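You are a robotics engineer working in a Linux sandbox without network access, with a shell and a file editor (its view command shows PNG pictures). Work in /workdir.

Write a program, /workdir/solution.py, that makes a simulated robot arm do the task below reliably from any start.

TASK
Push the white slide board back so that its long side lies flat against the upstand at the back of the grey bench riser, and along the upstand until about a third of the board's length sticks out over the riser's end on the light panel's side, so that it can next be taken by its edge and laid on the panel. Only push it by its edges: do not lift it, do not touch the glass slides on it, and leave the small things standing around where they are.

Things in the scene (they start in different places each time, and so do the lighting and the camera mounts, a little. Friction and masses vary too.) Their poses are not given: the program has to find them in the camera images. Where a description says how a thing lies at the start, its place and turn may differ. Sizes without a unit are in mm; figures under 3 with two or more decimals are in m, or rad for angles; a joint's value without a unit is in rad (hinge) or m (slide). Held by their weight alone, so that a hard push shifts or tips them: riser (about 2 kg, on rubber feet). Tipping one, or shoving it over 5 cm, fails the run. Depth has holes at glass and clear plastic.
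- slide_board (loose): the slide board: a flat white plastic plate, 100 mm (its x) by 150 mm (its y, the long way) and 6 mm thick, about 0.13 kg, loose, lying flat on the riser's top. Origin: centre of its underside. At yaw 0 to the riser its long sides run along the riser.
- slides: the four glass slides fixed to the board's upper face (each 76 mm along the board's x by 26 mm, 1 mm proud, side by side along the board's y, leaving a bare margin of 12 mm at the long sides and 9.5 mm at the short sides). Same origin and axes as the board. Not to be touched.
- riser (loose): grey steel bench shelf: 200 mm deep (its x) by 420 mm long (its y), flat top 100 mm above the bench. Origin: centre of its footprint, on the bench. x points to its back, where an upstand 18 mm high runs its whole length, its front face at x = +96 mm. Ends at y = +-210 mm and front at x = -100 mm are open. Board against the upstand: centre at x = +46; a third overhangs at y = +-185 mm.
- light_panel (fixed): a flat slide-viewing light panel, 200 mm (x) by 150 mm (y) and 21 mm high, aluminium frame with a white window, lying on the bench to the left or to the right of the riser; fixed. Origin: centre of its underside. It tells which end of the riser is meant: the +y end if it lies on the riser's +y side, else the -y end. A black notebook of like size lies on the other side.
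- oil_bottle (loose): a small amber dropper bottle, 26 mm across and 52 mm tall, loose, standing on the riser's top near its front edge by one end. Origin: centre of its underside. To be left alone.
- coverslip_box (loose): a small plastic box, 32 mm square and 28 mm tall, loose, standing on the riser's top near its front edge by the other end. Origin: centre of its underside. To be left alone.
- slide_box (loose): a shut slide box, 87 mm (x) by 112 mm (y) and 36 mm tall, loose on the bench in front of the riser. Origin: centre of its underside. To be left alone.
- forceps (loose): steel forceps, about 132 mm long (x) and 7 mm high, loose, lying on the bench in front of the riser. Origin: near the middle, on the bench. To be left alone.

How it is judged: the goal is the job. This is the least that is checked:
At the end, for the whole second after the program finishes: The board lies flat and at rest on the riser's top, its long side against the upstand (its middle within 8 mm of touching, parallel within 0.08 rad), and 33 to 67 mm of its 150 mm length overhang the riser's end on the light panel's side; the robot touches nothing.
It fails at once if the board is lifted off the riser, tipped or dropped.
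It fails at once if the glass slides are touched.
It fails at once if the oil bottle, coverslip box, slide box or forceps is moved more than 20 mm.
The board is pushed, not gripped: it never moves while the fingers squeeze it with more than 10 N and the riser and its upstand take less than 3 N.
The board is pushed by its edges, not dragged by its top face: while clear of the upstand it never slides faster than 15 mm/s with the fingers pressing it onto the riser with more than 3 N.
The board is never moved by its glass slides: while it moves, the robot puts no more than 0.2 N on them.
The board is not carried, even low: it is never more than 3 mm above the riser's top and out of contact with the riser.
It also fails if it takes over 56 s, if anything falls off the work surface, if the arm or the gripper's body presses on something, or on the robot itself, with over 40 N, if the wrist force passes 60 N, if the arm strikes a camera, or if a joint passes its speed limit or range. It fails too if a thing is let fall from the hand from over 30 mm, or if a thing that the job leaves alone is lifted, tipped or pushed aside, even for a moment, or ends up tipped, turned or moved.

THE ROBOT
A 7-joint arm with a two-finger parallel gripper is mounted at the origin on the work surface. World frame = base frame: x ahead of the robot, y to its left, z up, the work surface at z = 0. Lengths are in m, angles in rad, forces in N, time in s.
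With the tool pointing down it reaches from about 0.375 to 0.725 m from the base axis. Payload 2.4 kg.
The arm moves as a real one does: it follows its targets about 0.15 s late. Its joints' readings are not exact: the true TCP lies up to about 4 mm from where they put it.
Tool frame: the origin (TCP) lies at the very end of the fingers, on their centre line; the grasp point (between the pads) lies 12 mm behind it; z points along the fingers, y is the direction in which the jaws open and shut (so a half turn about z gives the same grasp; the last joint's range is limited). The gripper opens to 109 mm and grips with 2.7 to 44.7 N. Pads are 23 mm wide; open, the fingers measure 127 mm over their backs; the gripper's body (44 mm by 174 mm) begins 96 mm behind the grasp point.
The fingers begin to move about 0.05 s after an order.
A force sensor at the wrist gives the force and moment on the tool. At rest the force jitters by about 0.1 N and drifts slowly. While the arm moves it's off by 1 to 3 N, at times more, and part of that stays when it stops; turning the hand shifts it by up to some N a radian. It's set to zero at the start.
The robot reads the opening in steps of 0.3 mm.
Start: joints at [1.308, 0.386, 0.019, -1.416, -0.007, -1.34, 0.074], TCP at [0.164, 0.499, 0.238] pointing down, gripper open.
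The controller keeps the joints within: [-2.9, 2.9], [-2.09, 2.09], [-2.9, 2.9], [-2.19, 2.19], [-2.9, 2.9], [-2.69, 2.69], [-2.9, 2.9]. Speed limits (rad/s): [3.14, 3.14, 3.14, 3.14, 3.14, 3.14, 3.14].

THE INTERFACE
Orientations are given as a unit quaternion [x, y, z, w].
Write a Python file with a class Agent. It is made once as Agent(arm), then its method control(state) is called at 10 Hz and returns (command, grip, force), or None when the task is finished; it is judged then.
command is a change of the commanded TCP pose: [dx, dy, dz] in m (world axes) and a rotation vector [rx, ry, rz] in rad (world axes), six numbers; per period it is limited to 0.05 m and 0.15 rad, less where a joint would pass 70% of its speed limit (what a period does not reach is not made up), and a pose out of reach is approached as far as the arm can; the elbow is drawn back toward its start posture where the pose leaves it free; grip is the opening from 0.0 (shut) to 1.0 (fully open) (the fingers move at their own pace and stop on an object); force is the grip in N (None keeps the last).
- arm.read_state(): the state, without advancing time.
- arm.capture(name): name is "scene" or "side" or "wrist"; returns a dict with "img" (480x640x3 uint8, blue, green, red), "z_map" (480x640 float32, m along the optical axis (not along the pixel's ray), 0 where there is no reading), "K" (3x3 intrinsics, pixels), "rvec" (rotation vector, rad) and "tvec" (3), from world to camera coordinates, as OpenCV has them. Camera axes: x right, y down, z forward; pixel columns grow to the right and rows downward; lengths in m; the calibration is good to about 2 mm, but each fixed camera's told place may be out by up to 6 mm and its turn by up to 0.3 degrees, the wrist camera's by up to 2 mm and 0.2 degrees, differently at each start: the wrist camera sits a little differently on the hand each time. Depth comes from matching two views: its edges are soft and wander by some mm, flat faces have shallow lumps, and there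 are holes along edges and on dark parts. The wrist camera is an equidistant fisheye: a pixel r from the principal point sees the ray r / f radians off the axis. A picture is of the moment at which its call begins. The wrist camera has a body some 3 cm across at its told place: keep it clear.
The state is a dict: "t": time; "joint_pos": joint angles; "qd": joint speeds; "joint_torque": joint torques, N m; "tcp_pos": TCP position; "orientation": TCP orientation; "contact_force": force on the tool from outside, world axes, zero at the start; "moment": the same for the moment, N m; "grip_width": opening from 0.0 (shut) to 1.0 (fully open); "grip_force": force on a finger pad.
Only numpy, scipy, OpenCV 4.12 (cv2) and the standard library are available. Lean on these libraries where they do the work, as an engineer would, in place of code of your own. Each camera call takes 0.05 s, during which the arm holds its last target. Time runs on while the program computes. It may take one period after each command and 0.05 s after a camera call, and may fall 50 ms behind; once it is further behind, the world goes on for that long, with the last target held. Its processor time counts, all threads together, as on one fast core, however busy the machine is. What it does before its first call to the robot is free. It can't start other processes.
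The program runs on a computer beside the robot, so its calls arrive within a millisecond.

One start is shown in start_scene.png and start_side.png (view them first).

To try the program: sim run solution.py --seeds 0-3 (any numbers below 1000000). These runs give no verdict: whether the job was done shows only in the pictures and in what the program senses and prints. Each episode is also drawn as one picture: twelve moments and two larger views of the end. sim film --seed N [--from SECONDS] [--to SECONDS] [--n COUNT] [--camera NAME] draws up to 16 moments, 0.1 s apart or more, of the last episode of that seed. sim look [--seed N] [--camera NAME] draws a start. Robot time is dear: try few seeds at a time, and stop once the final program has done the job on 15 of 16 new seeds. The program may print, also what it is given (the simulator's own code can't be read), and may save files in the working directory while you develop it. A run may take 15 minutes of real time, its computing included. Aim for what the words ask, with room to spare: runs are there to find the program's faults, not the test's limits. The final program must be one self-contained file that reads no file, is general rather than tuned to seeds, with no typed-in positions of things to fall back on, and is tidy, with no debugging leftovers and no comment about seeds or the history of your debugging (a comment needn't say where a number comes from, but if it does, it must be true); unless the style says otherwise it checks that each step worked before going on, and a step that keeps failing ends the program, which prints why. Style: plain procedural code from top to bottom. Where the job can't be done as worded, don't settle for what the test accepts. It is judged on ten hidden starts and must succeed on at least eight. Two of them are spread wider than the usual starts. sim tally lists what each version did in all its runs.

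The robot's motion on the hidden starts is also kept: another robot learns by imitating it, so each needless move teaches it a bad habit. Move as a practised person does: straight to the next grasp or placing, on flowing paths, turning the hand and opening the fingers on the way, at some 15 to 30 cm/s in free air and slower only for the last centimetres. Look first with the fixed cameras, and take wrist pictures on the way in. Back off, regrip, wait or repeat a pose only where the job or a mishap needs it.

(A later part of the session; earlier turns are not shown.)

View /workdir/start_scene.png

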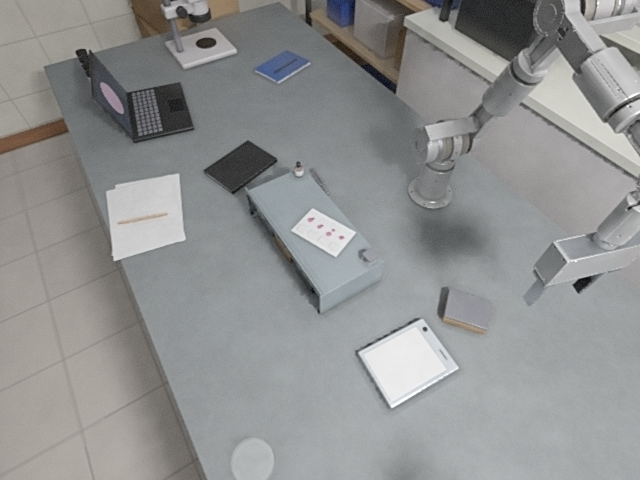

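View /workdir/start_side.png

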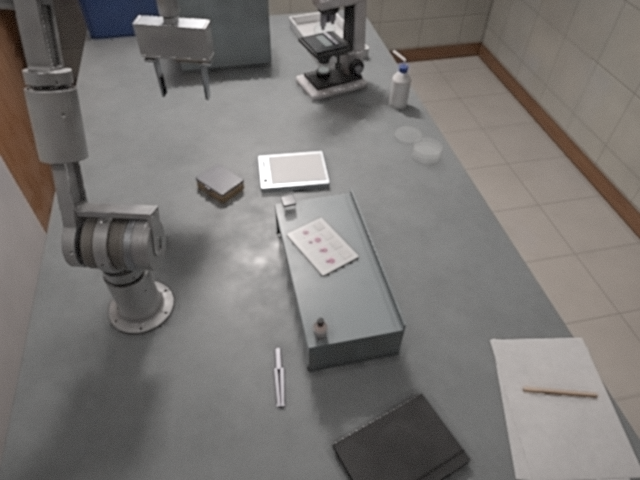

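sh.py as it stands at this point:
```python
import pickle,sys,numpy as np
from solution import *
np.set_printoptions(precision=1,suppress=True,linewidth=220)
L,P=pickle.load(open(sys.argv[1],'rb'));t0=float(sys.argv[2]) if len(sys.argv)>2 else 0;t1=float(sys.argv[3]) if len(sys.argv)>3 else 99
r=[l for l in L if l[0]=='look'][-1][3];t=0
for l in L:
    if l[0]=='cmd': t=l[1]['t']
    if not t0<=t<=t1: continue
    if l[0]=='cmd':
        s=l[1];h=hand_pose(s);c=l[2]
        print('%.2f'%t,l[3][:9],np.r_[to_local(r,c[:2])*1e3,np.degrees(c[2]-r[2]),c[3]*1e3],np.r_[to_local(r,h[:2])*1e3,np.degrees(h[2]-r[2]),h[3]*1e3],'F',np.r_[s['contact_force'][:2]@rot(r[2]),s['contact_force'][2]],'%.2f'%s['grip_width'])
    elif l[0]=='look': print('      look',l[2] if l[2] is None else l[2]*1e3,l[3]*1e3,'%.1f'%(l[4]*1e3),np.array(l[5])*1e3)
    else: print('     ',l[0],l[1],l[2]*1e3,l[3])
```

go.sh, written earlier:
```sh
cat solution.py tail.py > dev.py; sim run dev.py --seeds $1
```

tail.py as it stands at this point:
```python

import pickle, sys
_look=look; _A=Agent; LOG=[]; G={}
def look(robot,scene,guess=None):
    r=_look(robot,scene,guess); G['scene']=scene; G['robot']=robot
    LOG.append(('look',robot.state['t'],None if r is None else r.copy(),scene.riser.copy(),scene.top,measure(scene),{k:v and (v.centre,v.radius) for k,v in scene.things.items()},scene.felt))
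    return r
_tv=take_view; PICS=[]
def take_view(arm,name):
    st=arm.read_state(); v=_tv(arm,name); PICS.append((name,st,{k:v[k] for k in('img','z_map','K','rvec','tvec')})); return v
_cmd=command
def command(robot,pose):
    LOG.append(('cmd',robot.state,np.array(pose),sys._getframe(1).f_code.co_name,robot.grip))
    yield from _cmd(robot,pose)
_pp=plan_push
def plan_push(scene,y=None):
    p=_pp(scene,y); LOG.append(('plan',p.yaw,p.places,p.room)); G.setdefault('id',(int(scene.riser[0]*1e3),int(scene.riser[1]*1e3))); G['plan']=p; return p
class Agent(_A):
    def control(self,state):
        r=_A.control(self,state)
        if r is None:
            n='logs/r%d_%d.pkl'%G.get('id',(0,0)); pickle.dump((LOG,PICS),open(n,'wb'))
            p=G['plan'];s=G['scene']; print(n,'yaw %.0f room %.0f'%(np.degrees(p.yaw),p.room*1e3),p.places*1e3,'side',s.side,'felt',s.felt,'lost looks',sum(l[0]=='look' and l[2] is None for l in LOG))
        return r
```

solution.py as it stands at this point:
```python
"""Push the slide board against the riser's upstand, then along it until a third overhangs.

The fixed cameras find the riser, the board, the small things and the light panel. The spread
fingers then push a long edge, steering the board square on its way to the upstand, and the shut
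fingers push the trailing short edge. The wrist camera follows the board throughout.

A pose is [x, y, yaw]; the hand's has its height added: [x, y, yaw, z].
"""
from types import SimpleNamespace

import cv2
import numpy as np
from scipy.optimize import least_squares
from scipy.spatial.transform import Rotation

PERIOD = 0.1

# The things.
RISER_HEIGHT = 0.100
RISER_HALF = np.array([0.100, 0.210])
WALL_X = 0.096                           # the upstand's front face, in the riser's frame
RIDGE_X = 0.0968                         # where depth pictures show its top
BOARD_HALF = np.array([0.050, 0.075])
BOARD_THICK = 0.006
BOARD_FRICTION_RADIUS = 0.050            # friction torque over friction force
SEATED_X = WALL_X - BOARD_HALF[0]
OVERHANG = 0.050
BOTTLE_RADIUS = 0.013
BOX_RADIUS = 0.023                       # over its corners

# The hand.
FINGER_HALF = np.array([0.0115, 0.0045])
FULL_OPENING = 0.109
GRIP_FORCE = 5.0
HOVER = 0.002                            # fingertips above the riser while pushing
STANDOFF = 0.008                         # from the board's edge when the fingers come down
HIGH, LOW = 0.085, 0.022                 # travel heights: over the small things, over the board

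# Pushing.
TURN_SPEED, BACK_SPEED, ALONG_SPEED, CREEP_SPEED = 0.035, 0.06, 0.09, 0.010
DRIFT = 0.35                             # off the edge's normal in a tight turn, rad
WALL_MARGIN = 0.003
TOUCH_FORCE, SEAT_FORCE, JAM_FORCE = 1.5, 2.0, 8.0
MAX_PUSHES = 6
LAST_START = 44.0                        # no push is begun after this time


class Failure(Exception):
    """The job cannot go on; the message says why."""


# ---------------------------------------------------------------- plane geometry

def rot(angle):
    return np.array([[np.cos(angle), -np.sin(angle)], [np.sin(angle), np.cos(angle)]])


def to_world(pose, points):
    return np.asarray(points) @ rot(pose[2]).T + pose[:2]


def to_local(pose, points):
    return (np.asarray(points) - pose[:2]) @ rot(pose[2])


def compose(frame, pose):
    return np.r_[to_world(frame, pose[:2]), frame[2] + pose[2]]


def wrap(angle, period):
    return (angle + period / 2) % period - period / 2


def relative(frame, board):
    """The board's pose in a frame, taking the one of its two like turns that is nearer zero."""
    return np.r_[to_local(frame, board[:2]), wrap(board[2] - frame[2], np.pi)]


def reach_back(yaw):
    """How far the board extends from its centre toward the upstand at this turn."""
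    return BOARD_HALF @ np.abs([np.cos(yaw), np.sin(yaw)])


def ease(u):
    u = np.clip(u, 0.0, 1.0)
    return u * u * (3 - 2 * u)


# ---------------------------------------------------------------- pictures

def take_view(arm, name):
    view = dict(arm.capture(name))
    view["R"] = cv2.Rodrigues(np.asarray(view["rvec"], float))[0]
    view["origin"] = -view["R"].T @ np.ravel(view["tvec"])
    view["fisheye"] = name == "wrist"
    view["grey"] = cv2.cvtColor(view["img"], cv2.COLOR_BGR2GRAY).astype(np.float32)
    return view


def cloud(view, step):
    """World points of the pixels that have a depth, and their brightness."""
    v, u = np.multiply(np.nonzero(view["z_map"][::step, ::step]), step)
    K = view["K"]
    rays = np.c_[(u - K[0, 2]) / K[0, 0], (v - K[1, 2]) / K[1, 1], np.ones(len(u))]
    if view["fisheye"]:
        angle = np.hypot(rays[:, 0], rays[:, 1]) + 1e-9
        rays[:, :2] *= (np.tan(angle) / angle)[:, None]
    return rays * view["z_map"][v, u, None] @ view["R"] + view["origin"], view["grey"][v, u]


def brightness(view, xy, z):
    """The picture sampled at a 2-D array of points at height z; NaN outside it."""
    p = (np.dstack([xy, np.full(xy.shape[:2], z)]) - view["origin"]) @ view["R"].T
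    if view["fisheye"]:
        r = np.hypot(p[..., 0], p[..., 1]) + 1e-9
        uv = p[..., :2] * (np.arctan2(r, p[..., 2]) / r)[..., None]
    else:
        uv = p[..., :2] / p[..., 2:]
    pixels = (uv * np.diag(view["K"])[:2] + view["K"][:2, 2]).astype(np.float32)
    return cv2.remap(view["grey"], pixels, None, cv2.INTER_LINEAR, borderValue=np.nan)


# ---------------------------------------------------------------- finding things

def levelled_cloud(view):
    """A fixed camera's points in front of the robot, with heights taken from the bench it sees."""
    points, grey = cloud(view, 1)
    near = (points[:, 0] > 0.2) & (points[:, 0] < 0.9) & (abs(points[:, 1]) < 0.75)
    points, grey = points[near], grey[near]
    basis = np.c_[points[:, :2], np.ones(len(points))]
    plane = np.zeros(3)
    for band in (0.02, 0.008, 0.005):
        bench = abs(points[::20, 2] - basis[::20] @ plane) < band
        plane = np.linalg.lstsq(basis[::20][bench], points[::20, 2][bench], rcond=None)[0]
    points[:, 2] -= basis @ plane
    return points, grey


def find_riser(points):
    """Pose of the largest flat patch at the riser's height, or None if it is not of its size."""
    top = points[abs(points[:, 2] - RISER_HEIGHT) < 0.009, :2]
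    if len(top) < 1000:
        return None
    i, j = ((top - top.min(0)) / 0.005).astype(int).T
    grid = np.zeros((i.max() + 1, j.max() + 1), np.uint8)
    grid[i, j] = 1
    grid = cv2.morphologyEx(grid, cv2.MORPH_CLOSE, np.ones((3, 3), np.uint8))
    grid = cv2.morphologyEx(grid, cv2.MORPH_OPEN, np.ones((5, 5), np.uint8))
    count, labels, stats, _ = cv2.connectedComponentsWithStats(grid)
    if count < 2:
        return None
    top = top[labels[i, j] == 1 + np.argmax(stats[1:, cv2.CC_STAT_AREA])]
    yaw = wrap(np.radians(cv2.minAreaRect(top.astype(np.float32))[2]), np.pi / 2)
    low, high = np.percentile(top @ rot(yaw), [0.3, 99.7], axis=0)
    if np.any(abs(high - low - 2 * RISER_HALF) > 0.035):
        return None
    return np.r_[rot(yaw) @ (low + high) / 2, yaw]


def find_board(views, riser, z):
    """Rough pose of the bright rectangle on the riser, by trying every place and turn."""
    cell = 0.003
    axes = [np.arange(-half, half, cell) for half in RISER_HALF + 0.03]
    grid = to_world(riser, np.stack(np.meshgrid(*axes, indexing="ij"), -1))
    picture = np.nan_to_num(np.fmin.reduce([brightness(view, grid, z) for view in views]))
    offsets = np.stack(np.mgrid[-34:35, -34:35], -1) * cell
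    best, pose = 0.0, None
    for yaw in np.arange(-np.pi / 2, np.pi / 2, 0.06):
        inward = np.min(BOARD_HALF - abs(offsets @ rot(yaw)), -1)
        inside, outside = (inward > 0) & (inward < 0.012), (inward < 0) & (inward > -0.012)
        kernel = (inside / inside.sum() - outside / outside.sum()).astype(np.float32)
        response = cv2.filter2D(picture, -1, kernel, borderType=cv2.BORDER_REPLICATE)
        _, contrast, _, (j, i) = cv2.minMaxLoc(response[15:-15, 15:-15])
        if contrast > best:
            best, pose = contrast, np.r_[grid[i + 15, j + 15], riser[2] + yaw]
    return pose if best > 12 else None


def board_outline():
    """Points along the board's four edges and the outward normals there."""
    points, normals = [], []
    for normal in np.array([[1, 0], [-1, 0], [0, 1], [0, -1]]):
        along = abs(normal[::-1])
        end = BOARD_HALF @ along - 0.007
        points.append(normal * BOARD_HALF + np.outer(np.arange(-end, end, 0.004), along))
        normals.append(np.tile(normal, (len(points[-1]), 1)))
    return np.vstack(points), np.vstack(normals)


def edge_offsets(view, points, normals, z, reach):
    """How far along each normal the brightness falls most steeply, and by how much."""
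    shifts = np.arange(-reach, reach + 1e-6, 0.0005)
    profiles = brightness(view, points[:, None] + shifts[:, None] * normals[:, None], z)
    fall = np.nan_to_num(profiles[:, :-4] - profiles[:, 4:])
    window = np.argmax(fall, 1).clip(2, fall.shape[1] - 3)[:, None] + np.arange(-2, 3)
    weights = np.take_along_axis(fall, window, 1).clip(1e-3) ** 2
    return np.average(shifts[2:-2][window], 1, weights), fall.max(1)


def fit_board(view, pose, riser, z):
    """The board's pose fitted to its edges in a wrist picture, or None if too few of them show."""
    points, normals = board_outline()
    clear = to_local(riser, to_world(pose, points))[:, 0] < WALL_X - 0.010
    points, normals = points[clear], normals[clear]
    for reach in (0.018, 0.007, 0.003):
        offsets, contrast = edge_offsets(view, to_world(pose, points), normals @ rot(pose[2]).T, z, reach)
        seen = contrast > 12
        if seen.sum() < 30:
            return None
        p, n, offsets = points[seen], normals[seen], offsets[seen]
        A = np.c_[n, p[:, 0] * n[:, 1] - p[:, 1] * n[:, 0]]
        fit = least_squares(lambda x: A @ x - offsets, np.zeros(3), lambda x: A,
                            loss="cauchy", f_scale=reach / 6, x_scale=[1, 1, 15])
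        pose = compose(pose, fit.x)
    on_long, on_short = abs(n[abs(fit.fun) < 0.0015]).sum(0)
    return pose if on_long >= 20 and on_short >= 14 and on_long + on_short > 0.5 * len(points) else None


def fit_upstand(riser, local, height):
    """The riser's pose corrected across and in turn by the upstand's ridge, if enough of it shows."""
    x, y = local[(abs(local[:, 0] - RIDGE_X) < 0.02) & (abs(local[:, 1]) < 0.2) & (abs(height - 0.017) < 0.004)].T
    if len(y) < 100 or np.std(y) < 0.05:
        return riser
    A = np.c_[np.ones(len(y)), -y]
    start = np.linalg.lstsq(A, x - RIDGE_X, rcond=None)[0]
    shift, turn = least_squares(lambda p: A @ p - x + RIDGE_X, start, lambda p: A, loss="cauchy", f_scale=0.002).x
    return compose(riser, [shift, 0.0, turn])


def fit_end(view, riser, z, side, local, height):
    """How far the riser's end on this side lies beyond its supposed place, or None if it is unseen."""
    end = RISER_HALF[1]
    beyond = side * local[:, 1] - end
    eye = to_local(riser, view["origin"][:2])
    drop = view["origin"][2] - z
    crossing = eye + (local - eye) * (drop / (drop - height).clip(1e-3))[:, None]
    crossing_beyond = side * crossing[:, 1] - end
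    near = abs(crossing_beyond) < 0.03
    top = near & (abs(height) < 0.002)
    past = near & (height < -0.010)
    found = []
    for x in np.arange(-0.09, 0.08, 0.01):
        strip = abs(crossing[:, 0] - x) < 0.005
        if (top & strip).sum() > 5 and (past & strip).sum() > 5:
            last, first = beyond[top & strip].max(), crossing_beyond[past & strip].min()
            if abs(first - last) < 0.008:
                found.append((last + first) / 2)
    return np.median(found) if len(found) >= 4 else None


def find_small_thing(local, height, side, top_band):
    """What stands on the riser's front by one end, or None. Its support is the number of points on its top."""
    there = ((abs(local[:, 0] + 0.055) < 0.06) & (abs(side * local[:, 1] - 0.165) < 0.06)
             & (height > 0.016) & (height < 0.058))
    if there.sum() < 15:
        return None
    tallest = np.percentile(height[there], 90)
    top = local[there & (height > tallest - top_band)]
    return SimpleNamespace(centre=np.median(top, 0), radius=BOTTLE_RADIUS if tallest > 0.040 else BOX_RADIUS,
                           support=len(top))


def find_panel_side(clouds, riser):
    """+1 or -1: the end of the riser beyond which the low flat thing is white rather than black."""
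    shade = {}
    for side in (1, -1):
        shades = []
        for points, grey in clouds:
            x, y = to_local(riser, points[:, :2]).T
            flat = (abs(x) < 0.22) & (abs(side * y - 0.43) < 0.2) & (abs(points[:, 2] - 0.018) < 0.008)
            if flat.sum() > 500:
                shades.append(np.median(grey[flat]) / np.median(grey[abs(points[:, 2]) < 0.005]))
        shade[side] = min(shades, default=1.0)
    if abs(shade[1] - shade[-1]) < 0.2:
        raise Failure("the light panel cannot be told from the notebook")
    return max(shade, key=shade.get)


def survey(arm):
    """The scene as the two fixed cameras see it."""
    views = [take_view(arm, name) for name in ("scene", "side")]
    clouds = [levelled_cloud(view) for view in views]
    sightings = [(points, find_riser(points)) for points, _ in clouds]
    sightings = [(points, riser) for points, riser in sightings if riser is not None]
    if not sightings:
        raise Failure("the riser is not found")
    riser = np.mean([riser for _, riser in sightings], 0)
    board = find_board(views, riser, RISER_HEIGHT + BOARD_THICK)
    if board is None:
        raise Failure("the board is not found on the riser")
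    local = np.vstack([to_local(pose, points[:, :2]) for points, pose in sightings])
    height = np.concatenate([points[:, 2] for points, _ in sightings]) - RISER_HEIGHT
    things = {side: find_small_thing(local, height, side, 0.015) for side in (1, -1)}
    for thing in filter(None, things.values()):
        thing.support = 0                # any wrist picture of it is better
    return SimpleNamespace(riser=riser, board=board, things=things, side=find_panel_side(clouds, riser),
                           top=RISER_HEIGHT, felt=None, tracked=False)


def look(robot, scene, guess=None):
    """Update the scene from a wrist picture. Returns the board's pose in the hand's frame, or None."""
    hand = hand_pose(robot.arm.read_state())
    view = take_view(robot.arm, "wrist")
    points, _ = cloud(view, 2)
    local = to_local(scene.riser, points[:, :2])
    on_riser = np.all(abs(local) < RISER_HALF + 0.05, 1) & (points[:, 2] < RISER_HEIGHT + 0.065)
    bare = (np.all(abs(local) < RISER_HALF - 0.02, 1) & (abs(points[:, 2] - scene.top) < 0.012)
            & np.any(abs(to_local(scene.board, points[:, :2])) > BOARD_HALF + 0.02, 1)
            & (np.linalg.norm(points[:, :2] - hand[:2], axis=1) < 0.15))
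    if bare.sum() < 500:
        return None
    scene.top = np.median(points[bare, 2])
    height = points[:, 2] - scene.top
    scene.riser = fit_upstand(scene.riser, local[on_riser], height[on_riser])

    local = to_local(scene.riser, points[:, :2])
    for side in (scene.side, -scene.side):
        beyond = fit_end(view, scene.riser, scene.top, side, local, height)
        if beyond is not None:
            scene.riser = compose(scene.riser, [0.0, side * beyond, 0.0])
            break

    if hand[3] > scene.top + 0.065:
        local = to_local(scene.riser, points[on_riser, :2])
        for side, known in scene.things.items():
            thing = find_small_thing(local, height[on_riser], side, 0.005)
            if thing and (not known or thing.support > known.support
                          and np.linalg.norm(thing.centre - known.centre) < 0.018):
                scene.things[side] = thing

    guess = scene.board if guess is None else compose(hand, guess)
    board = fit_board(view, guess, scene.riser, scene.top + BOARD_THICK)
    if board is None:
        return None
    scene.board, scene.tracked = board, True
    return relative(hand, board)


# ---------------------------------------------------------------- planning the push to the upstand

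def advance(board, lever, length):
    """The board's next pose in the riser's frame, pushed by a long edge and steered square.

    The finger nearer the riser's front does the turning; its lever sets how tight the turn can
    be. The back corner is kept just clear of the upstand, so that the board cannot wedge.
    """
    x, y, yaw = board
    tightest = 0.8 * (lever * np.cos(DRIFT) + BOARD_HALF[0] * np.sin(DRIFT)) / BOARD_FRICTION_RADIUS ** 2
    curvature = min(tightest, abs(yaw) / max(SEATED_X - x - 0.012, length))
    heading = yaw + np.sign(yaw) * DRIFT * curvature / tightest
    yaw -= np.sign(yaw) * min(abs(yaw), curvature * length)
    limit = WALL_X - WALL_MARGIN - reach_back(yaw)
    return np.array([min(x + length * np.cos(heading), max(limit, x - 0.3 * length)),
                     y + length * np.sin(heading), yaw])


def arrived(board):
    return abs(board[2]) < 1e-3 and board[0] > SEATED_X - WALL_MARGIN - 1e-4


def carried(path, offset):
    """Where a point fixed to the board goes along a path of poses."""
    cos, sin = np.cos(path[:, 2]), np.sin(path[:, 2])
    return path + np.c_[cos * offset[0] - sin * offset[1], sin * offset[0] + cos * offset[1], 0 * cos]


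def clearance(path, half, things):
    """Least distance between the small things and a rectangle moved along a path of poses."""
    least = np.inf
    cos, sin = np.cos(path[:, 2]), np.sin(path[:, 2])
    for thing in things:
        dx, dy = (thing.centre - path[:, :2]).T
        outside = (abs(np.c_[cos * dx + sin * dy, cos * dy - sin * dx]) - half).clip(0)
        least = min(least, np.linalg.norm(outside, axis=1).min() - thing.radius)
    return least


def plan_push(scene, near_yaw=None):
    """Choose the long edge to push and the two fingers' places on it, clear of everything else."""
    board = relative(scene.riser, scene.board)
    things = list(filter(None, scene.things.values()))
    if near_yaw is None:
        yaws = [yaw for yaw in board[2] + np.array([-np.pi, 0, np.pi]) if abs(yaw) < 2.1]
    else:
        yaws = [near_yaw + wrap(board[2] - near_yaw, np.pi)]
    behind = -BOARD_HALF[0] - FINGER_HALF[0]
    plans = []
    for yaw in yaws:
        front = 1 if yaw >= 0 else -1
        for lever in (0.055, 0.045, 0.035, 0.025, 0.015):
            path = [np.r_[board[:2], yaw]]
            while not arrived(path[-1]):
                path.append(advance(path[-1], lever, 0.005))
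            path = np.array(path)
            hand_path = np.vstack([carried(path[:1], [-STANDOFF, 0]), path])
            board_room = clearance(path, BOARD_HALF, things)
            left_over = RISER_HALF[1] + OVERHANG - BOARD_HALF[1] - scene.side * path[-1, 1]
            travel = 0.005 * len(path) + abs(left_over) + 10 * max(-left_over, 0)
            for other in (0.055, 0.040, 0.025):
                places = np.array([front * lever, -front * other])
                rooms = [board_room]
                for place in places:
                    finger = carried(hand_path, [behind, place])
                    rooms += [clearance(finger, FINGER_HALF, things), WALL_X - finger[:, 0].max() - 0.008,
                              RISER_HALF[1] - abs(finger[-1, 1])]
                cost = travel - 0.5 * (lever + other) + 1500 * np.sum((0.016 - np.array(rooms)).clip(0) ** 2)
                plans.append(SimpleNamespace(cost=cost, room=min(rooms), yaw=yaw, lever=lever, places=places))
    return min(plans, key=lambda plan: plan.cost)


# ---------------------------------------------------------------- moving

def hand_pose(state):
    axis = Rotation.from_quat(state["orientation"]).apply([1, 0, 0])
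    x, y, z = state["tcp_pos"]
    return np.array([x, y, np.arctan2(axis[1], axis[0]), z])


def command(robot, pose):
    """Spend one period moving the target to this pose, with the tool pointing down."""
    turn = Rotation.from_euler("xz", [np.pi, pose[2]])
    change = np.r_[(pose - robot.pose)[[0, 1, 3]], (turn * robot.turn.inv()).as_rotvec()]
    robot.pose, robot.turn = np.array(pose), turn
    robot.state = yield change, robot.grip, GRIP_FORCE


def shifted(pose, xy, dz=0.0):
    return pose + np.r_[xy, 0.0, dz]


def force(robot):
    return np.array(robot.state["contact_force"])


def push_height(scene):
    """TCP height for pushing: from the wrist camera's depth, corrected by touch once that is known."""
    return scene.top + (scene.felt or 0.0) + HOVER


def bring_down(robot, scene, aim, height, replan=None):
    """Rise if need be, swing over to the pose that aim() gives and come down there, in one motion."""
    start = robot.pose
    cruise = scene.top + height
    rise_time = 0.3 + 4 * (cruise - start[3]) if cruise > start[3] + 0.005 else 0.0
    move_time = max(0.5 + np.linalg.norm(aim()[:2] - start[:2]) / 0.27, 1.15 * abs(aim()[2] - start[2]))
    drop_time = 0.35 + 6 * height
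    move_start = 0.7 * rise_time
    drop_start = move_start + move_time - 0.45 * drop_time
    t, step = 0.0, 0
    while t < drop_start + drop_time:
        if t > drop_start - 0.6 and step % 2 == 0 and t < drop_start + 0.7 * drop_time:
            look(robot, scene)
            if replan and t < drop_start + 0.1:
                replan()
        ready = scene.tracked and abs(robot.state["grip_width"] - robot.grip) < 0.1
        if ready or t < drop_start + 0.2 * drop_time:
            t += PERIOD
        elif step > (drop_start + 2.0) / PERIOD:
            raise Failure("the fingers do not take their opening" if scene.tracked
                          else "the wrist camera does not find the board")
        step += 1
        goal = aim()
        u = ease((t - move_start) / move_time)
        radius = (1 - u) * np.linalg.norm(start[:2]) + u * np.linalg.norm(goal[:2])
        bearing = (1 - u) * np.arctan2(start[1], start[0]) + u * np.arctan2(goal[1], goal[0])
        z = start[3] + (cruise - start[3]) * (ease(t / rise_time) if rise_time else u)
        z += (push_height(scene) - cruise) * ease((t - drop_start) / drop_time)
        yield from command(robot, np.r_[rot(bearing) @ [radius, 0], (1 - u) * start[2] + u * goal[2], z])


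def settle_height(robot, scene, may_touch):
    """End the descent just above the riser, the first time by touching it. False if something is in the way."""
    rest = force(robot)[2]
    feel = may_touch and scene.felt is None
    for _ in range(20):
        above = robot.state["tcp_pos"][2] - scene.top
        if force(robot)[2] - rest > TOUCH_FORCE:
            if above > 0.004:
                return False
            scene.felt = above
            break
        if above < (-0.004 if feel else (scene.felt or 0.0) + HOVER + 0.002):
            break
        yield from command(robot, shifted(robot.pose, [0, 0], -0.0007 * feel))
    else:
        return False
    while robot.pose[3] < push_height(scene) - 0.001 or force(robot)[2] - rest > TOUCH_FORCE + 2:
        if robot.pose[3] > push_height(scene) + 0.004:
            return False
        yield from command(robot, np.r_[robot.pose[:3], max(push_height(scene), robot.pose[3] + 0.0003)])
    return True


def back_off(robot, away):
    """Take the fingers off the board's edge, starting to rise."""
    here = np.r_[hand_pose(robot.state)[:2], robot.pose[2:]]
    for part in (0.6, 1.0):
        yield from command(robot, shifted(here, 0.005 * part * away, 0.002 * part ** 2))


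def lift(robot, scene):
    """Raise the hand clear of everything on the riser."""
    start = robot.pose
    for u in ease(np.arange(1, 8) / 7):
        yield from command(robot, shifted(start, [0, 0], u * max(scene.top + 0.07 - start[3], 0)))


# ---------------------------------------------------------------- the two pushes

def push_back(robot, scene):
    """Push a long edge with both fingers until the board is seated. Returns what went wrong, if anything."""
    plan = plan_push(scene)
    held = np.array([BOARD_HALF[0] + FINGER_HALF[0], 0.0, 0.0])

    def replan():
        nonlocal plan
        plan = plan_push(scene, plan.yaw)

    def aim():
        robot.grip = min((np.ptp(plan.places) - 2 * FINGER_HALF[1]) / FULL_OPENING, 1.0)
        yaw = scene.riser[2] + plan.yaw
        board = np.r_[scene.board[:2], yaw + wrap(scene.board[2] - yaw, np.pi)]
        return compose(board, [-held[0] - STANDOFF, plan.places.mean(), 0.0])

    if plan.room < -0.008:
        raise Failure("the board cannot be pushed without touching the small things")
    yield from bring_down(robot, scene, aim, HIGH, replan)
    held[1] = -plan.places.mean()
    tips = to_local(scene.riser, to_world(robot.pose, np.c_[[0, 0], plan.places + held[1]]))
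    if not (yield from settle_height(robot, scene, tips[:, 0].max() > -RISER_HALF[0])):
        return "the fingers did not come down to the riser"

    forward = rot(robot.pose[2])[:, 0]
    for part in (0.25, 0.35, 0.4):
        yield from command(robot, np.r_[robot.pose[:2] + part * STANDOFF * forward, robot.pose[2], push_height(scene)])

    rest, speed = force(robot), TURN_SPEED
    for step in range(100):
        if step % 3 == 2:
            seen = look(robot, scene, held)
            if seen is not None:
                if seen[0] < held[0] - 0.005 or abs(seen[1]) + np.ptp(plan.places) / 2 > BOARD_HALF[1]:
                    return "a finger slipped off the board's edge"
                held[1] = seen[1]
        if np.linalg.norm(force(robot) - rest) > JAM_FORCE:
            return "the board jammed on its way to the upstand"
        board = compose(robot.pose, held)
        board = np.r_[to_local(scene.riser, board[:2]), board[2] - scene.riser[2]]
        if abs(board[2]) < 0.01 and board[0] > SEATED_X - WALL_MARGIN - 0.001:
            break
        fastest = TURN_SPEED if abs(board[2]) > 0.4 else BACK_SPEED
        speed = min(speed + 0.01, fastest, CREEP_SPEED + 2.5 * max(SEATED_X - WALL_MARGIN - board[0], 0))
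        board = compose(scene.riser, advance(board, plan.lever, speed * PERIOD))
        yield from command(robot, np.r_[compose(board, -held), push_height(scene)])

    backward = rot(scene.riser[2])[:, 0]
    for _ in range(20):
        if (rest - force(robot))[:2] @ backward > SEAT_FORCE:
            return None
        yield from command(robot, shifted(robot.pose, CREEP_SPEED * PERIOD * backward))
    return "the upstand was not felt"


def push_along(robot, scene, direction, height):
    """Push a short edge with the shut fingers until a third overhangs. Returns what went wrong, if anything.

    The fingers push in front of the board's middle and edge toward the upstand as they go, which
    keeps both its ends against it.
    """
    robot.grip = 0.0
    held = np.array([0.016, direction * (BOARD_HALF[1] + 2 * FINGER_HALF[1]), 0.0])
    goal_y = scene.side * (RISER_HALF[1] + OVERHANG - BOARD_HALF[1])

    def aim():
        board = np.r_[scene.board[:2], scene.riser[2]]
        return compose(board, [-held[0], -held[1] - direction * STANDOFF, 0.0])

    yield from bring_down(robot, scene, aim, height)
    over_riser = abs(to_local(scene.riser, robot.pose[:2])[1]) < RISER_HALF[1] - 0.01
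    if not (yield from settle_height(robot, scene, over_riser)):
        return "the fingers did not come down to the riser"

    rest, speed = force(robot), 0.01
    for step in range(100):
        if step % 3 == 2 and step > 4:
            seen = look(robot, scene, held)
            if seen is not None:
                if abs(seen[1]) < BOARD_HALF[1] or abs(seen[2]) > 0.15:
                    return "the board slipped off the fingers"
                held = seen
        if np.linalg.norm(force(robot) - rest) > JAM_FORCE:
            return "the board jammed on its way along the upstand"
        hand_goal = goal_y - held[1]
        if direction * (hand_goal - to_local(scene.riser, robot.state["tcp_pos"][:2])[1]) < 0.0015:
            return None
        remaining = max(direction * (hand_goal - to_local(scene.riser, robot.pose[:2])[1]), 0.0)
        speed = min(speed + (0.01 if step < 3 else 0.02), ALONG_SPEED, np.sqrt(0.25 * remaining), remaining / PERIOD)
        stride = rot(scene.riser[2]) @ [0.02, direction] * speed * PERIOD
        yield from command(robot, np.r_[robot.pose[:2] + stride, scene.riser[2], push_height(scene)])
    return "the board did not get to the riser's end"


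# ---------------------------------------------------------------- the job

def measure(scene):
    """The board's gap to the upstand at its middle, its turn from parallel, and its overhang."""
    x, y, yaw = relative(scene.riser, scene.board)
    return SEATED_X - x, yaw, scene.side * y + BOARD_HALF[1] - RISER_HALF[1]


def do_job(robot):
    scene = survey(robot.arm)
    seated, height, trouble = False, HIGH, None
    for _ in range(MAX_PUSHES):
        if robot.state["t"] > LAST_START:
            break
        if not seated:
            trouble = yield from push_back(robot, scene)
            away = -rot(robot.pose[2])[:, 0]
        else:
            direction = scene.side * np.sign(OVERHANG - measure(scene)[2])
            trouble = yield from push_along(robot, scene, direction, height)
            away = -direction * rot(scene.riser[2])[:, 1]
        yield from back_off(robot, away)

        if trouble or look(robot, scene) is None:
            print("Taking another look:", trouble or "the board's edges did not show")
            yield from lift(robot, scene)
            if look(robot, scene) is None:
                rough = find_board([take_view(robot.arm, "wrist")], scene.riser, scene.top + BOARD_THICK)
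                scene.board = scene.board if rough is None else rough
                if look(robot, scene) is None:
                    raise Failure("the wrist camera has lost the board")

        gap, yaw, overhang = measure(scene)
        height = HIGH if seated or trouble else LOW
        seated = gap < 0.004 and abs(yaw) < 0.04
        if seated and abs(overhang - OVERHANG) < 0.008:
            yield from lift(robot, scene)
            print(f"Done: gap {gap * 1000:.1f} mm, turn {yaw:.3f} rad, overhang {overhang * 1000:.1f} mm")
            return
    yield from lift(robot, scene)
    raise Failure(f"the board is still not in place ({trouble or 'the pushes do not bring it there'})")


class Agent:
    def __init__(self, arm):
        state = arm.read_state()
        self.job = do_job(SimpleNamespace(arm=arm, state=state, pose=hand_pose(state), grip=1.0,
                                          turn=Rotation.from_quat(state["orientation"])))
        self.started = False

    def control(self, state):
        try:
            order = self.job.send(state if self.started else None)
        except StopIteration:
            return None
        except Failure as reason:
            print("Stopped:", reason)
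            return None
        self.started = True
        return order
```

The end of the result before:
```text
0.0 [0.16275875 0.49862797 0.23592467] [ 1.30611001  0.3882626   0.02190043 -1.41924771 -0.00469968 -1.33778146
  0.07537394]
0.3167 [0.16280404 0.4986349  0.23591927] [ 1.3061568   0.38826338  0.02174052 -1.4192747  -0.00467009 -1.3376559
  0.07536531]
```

```bash
cd /workdir; python3 - <<'E'
s=open('solution.py').read()
def rep(a,b):
    global s
    assert s.count(a)==1,(a,s.count(a)); s=s.replace(a,b)
rep('''# The hand.
''','''# The hand.
START_TCP = (0.164, 0.499, 0.238)        # the controller's first target; the arm rests a little below it
''')
rep("HOVER = 0.002 ","HOVER = 0.0018")
rep('''        self.job = do_job(SimpleNamespace(arm=arm, state=state, pose=hand_pose(state), grip=1.0,
                                          turn=Rotation.from_quat(state["orientation"])))
''','''        pose = np.insert(START_TCP, 2, hand_pose(state)[2])
        self.job = do_job(SimpleNamespace(arm=arm, state=state, pose=pose, grip=1.0, trim=0.0))
''')
rep('''    turn = Rotation.from_euler("xz", [np.pi, pose[2]])
    change = np.r_[(pose - robot.pose)[[0, 1, 3]], (turn * robot.turn.inv()).as_rotvec()]
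    robot.pose, robot.turn = np.array(pose), turn
    robot.state = yield change, robot.grip, GRIP_FORCE
''','''    dx, dy, turn, dz = pose - robot.pose
    robot.pose = pose
    robot.state = yield np.array([dx, dy, dz, 0.0, 0.0, turn]), robot.grip, GRIP_FORCE
''')
rep('''def bring_down(robot, scene, aim, height, replan=None):
    """Rise if need be, swing over to the pose that aim() gives and come down there, in one motion."""
''','''def skim(robot, scene, pose):
    """Spend one period moving to a plane pose at pushing height, trimming out any lasting error in height."""
    robot.trim += 0.1 * (push_height(scene) - robot.state["tcp_pos"][2])
    robot.trim = np.clip(robot.trim, -0.003, 0.003)
    yield from command(robot, np.r_[pose, push_height(scene) + robot.trim])


def bring_down(robot, scene, aim, height, replan=None):
    """Rise if need be, swing over to the pose that aim() gives and come down there, in one motion.

    With replan given, wrist pictures are taken on the way in, and it is called after each one
    while the fingers are still above the small things.
    """
''')
rep("start[:2]) / 0.27,","start[:2]) / 0.25,")
rep('''        if t > drop_start - 0.6 and step % 2 == 0 and t < drop_start + 0.7 * drop_time:
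            look(robot, scene)
            if replan and t < drop_start + 0.1:
''','''        if replan and step % 3 == 0 and -0.6 < t - drop_start < 0.7 * drop_time:
            look(robot, scene)
            if t < drop_start + 0.2:
''')
rep("yield from command(robot, np.r_[robot.pose[:2] + part * STANDOFF * forward, robot.pose[2], push_height(scene)])","yield from skim(robot, scene, np.r_[robot.pose[:2] + part * STANDOFF * forward, robot.pose[2]])")
rep("yield from command(robot, np.r_[compose(board, -held), push_height(scene)])","yield from skim(robot, scene, compose(board, -held))")
rep("yield from command(robot, np.r_[robot.pose[:2] + stride, scene.riser[2], push_height(scene)])","yield from skim(robot, scene, np.r_[robot.pose[:2] + stride, scene.riser[2]])")
open('solution.py','w').write(s)
E
sed -i 's/sys._getframe(1).f_code.co_name/sys._getframe(1+(sys._getframe(1).f_code.co_name=="skim")).f_code.co_name/' tail.py
bash go.sh 1; python3 sh.py logs/r566* 3
```

```text
seed 1: ran (15.17 s, 0.12 s of it while the program computed)
  peaks (forces smoothed over 0.04 s; joint_speed as a share of its limit): {'wrist_N': 5.19, 'joint_speed': 0.26}
  printed:
    Done: gap 0.4 mm, turn -0.000 rad, overhang 50.2 mm
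    logs/r566_33.pkl yaw -102 room 17 [-55.  55.] side -1 felt -0.00033914445382560165 lost looks 1
seed 1 drawn, picture: /workdir/pics/film_36_1.png
1 run
3.12 bring_dow [  2.4  78.4 -93.6 187.6] [ -3.6 104.3 -84.1 191.3] F [-1.  -0.3  0.6] 0.93
3.22 bring_dow [  4.4  66.7 -96.8 186.3] [ -1.3  95.8 -87.9 189.9] F [-1.   2.1 -0.6] 0.93
      look [ 106.    -4.6 -178.2] [563.8  37.4 106.7] 102.7 [  51.9 1360.4 -116.8]
      plan -1.781157488088326 [-55.  55.] 0.017406358830291672
3.32 bring_dow [  6.2  57.2 -99.2 180.6] [  0.9  84.8 -91.7 188.6] F [-1.8  1.9 -0.6] 0.93
3.47 bring_dow [   7.    50.9 -100.9  170.7] [  4.3  64.3 -96.5 187.2] F [-1.5  0.3  0.5] 0.93
3.57 bring_dow [   7.5   47.5 -101.8  158.1] [  7.2  59.4 -98.4 183.8] F [-1.5  1.9 -0.5] 0.93
      look [ 76.2  -1.1 -32.3] [564.2  36.9 106.2] 102.8 [  52.  1361.2 -117.1]
3.67 bring_dow [   7.8   46.8 -101.9  144.3] [   7.8   53.6 -100.1  175.3] F [-1.8  2.2 -0.3] 0.93
3.82 bring_dow [   7.8   46.8 -101.9  130.5] [   7.7   47.6 -101.6  160.8] F [-0.9  1.9  0. ] 0.93
3.92 bring_dow [   7.8   46.8 -101.9  118.4] [   8.3   46.9 -101.8  149.8] F [-1.9  2.4 -0.7] 0.93
4.02 bring_dow [   7.8   46.8 -101.9  109.3] [   8.2   46.7 -101.9  136.9] F [-1.6  2.3 -0.5] 0.93
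4.12 bring_dow [   7.8   46.8 -101.9  104.9] [   8.    46.7 -101.9  124.7] F [-1.   1.7  0.3] 0.93
4.22 bring_dow [   7.8   46.8 -101.9  104.6] [   7.9   46.7 -101.9  114.7] F [-1.3  1.7 -0.4] 0.93
4.32 settle_he [   7.8   46.8 -101.9  103.9] [   7.8   46.6 -101.9  108.5] F [-1.   1.9 -0.5] 0.93
4.42 settle_he [   7.8   46.8 -101.9  103.2] [   7.8   46.5 -101.9  105.6] F [-1.2  1.8  0. ] 0.93
4.52 settle_he [   7.8   46.8 -101.9  102.5] [   7.6   46.4 -101.9  103.3] F [-1.  2.  0.] 0.93
4.62 settle_he [   7.8   46.8 -101.9  104.3] [   7.5   46.3 -101.8  102.5] F [-1.7  2.1  1.8] 0.93
4.72 push_back [   7.4   44.8 -101.9  104.5] [   7.5   46.4 -101.9  102.6] F [-1.4  2.   0.2] 0.93
4.82 push_back [   6.8   42.1 -101.9  104.6] [   7.7   46.4 -101.9  103.3] F [-1.3  2.2 -0.1] 0.93
4.92 push_back [   6.2   38.9 -101.9  104.6] [   7.5   46.  -101.8  104.2] F [-1.4  2.  -0.1] 0.93
5.02 push_back [ -0.4  36.8 -97.5 104.5] [   7.    45.4 -101.6  104.7] F [-1.5  2.3  0.3] 0.93
5.12 push_back [ -6.7  34.1 -93.1 104.5] [   5.8   41.6 -101.2  104.7] F [-1.   2.   0.1] 0.93
      look [ 61.5   1.  -19.1] [564.1  36.9 106.8] 102.8 [  52.  1398.1 -115.3]
5.22 push_back [-12.8  30.9 -88.7 104.4] [  1.6  38.  -98.7 104.8] F [-1.1  2.5 -0.4] 0.93
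5.37 push_back [-18.7  27.2 -84.3 104.4] [ -5.6  33.8 -94.  105. ] F [-1.5  2.   0.2] 0.93
5.47 push_back [-24.2  23.1 -79.9 104.3] [-10.4  31.8 -90.3 105. ] F [-1.4  2.1  0.1] 0.93
      look [60.9  1.5 -8.7] [564.   36.8 106.1] 102.9 [   55.5 -1513.2  -107.1]
5.57 push_back [-29.4  18.5 -75.4 104.3] [-15.9  29.4 -86.1 105. ] F [0.  2.4 0.7] 0.93
5.72 push_back [-34.3  13.5 -71.  104.2] [-23.1  23.7 -80.8 105. ] F [-2.   2.1 -0.5] 0.93
5.82 push_back [-38.7   8.2 -66.6 104.2] [-27.3  20.9 -77.1 104.9] F [-1.9  2.6 -0.4] 0.93
      look [60.6  2.1  0.8] [563.7  36.8 106.3] 103.0 [   57.1 -1273.    -97.2]
5.92 push_back [-42.7   2.5 -62.2 104.2] [-32.   16.1 -72.9 104.9] F [-2.2  2.4 -0.2] 0.93
6.07 push_back [-46.3  -3.4 -57.8 104.2] [-37.8   9.1 -67.5 104.9] F [-1.3  1.2  0.9] 0.93
6.17 push_back [-49.3  -9.7 -53.4 104.1] [-41.1   5.3 -63.8 104.9] F [-1.4  2.   0.2] 0.93
      look [60.7  2.2  1.1] [563.5  36.8 108.9] 103.1 [   57.  -1044.    -86.7]
6.27 push_back [-51.8 -16.  -49.1 104.2] [-44.7  -0.4 -59.6 104.8] F [-1.8  1.6  0.7] 0.93
6.42 push_back [-53.5 -22.3 -45.  104.2] [-49.2  -8.9 -54.2 104.9] F [-1.6  1.8  0.4] 0.93
6.52 push_back [-54.6 -28.5 -41.2 104.2] [-51.5 -13.5 -50.7 104.9] F [-1.9  1.  -0.1] 0.93
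      look [60.9  2.1 -0.5] [563.1  40.5 106.9] 103.2 [  55.4 -819.5  -72.6]
6.62 push_back [-55.1 -34.6 -37.6 104.3] [-53.8 -19.1 -46.8 104.8] F [-2.   1.6 -0.6] 0.93
6.77 push_back [-55.1 -40.5 -34.1 104.3] [-55.6 -27.7 -42.  104.9] F [-1.9  0.9  0.3] 0.93
6.87 push_back [-54.6 -46.2 -30.7 104.2] [-56.1 -32.3 -39.  104.9] F [-1.4  1.4 -0. ] 0.93
      look [60.8  2.2  0.5] [563.1  40.4 106.5] 103.3 [  50.1 -622.1  -63.8]
6.97 push_back [-53.8 -51.8 -27.5 104.3] [-56.1 -37.3 -35.6 105. ] F [-2.6  1.7  0.7] 0.93
7.12 push_back [-52.5 -57.2 -24.4 104.3] [-56.1 -45.5 -31.4 104.8] F [-2.2  1.9  0.6] 0.93
7.22 push_back [-50.9 -62.4 -21.4 104.3] [-56.6 -49.7 -28.8 104.7] F [-1.8  1.1 -0.4] 0.93
      look [60.8  2.4  1.3] [563.2  39.8 108.4] 103.4 [  44.7 -450.6  -57. ]
7.32 push_back [-48.4 -68.8 -17.6 104.3] [-55.6 -54.2 -25.7 105.4] F [-2.3  0.2 -0.3] 0.93
7.47 push_back [-44.7 -76.3 -13.2 104.2] [-53.8 -61.8 -21.8 106.1] F [-1.6  0.2  0.4] 0.93
7.57 push_back [-40.1 -83.8  -8.5 104. ] [-51.7 -66.1 -18.8 106.2] F [-2.4  0.3 -0.4] 0.93
      look [60.8  2.8  0.5] [563.1  39.2 105.7] 103.4 [  33.7 -259.4  -50.6]
7.67 push_back [-34.8 -90.7  -4.  103.9] [-48.6 -72.5 -14.8 106.2] F [-2.3 -0.6  0.2] 0.93
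7.82 push_back [-30.2 -95.5  -0.7 103.8] [-43.6 -82.9  -9.4 106.1] F [-2.7  0.8  1.4] 0.93
7.92 push_back [-26.6 -96.6   0.  103.7] [-39.6 -88.9  -6.  106. ] F [-2.5  0.   0.9] 0.93
      look [60.8  3.   0.5] [563.2  39.2 107.2] 103.4 [ 19.2 -48.8 -41.6]
8.02 push_back [-23.9 -96.7   0.1 103.5] [-35.3 -94.4  -2.7 105.9] F [-1.8  1.1  0.9] 0.93
8.17 push_back [-21.8 -96.7   0.1 103.5] [-30.1 -98.1  -0.7 105.7] F [-1.6 -0.1  0.5] 0.93
8.27 push_back [-20.3 -96.7   0.1 103.4] [-26.7 -98.4  -0.2 105.1] F [-2.1  0.1  0.4] 0.93
      look [61.   3.   0.9] [563.4  39.2 105.4] 103.3 [  7.8   0.2 -40.7]
8.37 push_back [-19.3 -96.7   0.1 103.4] [-23.8 -98.3  -0.  104.6] F [-2.1  0.   0.8] 0.93
8.52 push_back [-18.3 -96.7   0.1 103.4] [-21.2 -97.6   0.1 104.1] F [-2.   0.1  0.6] 0.93
8.62 push_back [-17.3 -96.7   0.1 103.4] [-20.  -97.3   0.1 104. ] F [-1.8  0.3  0.3] 0.93
8.72 push_back [-16.3 -96.7   0.1 103.4] [-18.9 -97.    0.2 103.9] F [-1.9  0.   0.4] 0.93
8.82 push_back [-15.3 -96.7   0.1 103.4] [-17.8 -96.9   0.2 103.9] F [-1.9 -0.1  0.7] 0.93
8.92 push_back [-14.3 -96.7   0.1 103.4] [-16.7 -96.8   0.2 103.9] F [-2.3  0.3  0.6] 0.93
9.02 push_back [-13.3 -96.7   0.1 103.4] [-15.9 -96.8   0.2 103.9] F [-2.4  0.2  0.9] 0.93
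9.12 back_off [-18.8 -96.7   0.1 104.2] [-15.8 -96.7   0.1 103.9] F [-4.3  0.7  2.8] 0.93
9.22 back_off [-20.8 -96.7   0.1 105.4] [-15.7 -96.7   0.1 103.9] F [-4.7  1.   2.9] 0.93
      look [61.   2.9 -0.2] [563.5  38.9 104.4] 103.2 [ -0.3   3.1 -42.5]
9.32 bring_dow [-20.8 -96.7   0.1 108.8] [-15.9 -96.9   0.2 103.6] F [-2.7  0.8  1.2] 0.93
9.47 bring_dow [-20.8 -96.7   0.1 116.1] [-17.2 -97.    0.3 104.8] F [-1.2  0.3 -0.3] 0.90
9.57 bring_dow [-20.5 -96.4   0.1 123. ] [-19.7 -96.9   0.3 107.4] F [-0.9  0.3  0.1] 0.78
9.67 bring_dow [-17.5 -91.7   0.1 125.2] [-22.5 -96.7   0.2 112.5] F [-1.2 -0.  -0.4] 0.65
9.77 bring_dow [-11.8 -82.7   0.1 125.2] [-21.  -96.8   0.2 119.4] F [-1.4 -0.4  0.7] 0.51
9.87 bring_dow [ -4.4 -70.3   0.1 125.2] [-18.8 -93.6   0.1 123.7] F [-1.1 -0.4 -0.1] 0.38
9.97 bring_dow [  3.7 -55.7   0.1 125.2] [-13.6 -86.4   0.1 127. ] F [-1.7 -0.1 -0.4] 0.24
10.07 bring_dow [ 11.7 -40.4   0.  125.2] [ -7.1 -75.5   0.  127.4] F [-0.7 -0.2 -0. ] 0.11
10.17 bring_dow [ 18.7 -25.7   0.  125.2] [  0.4 -62.4   0.  126.9] F [-1.4  0.4  0.9] 0.02
10.27 bring_dow [ 24.3 -13.2  -0.  125.1] [  8.5 -47.4   0.  126.4] F [-0.5 -0.6  0.9] 0.01
10.37 bring_dow [ 28.   -4.7  -0.  121.9] [ 16.8 -32.4   0.1 126. ] F [-0.5 -0.3  0.6] 0.01
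10.47 bring_dow [ 29.2  -1.7  -0.  116.2] [ 22.4 -17.8   0.3 125.5] F [-0.9 -0.1  0.2] 0.01
10.57 bring_dow [ 29.2  -1.7  -0.  110. ] [ 26.5  -6.7   0.4 123.1] F [-1.   0.5 -0.4] 0.01
10.67 bring_dow [ 29.2  -1.7  -0.  105.6] [ 28.5  -1.8   0.3 118.6] F [-1.6  0.6 -0.1] 0.01
10.77 bring_dow [ 29.2  -1.7  -0.  104.7] [ 30.6  -1.5   0.2 114.1] F [-1.4  0.5 -0.1] 0.01
10.87 settle_he [ 29.2  -1.7  -0.  104.7] [ 30.2  -2.2   0.1 109.3] F [-1.7  0.3 -0.1] 0.01
10.97 push_alon [ 29.2  -3.7  -0.  103.1] [ 29.8  -2.5  -0.  106.6] F [-1.2  0.3  0.2] 0.01
11.07 push_alon [ 29.3  -6.7  -0.  103. ] [ 29.7  -2.6  -0.  105.7] F [-1.3  0.3  0.2] 0.01
11.17 push_alon [ 29.3 -10.7  -0.  103. ] [ 29.5  -3.5   0.  104.5] F [-1.1 -0.1  0. ] 0.01
11.27 push_alon [ 29.5 -16.7  -0.  103.1] [ 29.5  -4.9   0.1 103.8] F [-1.   0.3 -0.1] 0.01
11.37 push_alon [ 29.6 -24.7  -0.  103.2] [ 29.   -8.5   0.1 103.3] F [-0.8  0.5  0.4] 0.01
      look [ 16.2 -82.7   1.4] [563.9  40.8 105.1] 103.4 [  0.6   3.7 -38.4]
11.47 push_alon [ 29.8 -33.7   0.  103.6] [ 28.5 -13.4   0.1 102.8] F [-0.8  1.   0.2] 0.01
11.62 push_alon [ 30.  -42.7   0.  103.8] [ 28.7 -24.1   0.1 103. ] F [-2.   0.3 -0.6] 0.01
11.72 push_alon [ 30.2 -51.7   0.  103.9] [ 29.2 -30.2   0.1 103.5] F [-1.2  0.4 -0.3] 0.01
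      look [ 15.9 -82.7  -0.3] [564.   40.3 105.5] 103.4 [  0.4  -1.  -13. ]
11.82 push_alon [ 30.4 -60.7   0.  104. ] [ 29.4 -39.1  -0.  103.9] F [-1.   0.8 -0.2] 0.01
11.97 push_alon [ 30.5 -69.7   0.  104.1] [ 29.6 -52.   -0.1 104.2] F [-0.8 -0.3 -0.2] 0.01
12.07 push_alon [ 30.7 -78.7   0.  104.1] [ 29.6 -59.    0.  104.4] F [-1.   0.6 -0.6] 0.01
      look [ 15.5 -82.8  -1.4] [564.3  41.  105.4] 103.3 [ 0.5 -0.4 13.7]
12.17 push_alon [ 30.9 -86.3   0.  104.1] [ 29.8 -65.2   0.1 104.4] F [-1.7  1.6 -0.3] 0.01
12.32 push_alon [ 31.  -92.4   0.  104.1] [ 30.3 -77.8  -0.  104.5] F [-1.3  0.1 -0.7] 0.01
12.42 push_alon [ 31.1 -97.2   0.  104.2] [ 30.4 -84.9  -0.1 104.6] F [-1.8  0.3  0.5] 0.01
      look [ 15.1 -82.8   1.4] [564.4  40.1 105. ] 103.4 [ 0.4  0.7 38.2]
12.52 push_alon [  31.2 -100.8    0.   104.2] [ 30.5 -90.6  -0.  104.6] F [-2.2  0.9  0.9] 0.01
12.67 push_alon [  31.2 -102.4    0.   104.2] [ 30.8 -97.2  -0.  104.6] F [-1.6  0.6  0.4] 0.01
12.77 push_alon [  31.2 -102.4    0.   104.3] [  31.  -100.    -0.   104.6] F [-2.1  0.4  0.2] 0.01
      look [ 14.5 -82.7  -0.5] [564.4  40.3 105.1] 103.4 [ 0.4 -0.4 49.6]
12.87 back_off [ 31.1 -98.8   0.  105. ] [  31.1 -101.8    0.   104.7] F [-1.4  0.5 -0.3] 0.01
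13.02 back_off [ 31.1 -96.8   0.  106.3] [  31.2 -102.4    0.   104.7] F [-1.3  0.3 -0.2] 0.01
      look [ 14.3 -83.    1.1] [564.5  40.2 104.9] 103.4 [ 0.4 -0.1 50.2]
13.12 lift [ 31.1 -96.8   0.  110. ] [  31.4 -102.2   -0.1  104.8] F [-1.1  0.4  0. ] 0.01
13.27 lift [ 31.1 -96.8   0.  119.6] [ 31.8 -98.8  -0.  104.9] F [-0.5  0.6 -0.3] 0.01
13.37 lift [ 31.1 -96.8   0.  132.7] [ 30.9 -96.5   0.1 107.7] F [-1.1  0.4 -0.3] 0.01
13.47 lift [ 31.1 -96.8   0.  147. ] [ 31.6 -95.    0.3 115.8] F [-1.1  0.5 -0.3] 0.01
13.57 lift [ 31.1 -96.8   0.  160.1] [ 31.5 -96.4   0.1 127.7] F [-1.3 -0.2  0.3] 0.01
13.67 lift [ 31.1 -96.8   0.  169.6] [ 31.5 -97.3   0.  141.3] F [-0.4  0.2 -0.2] 0.01
13.77 lift [ 31.1 -96.8   0.  173.4] [ 31.5 -97.9  -0.  154.4] F [-0.5 -0.2  0. ] 0.01
```

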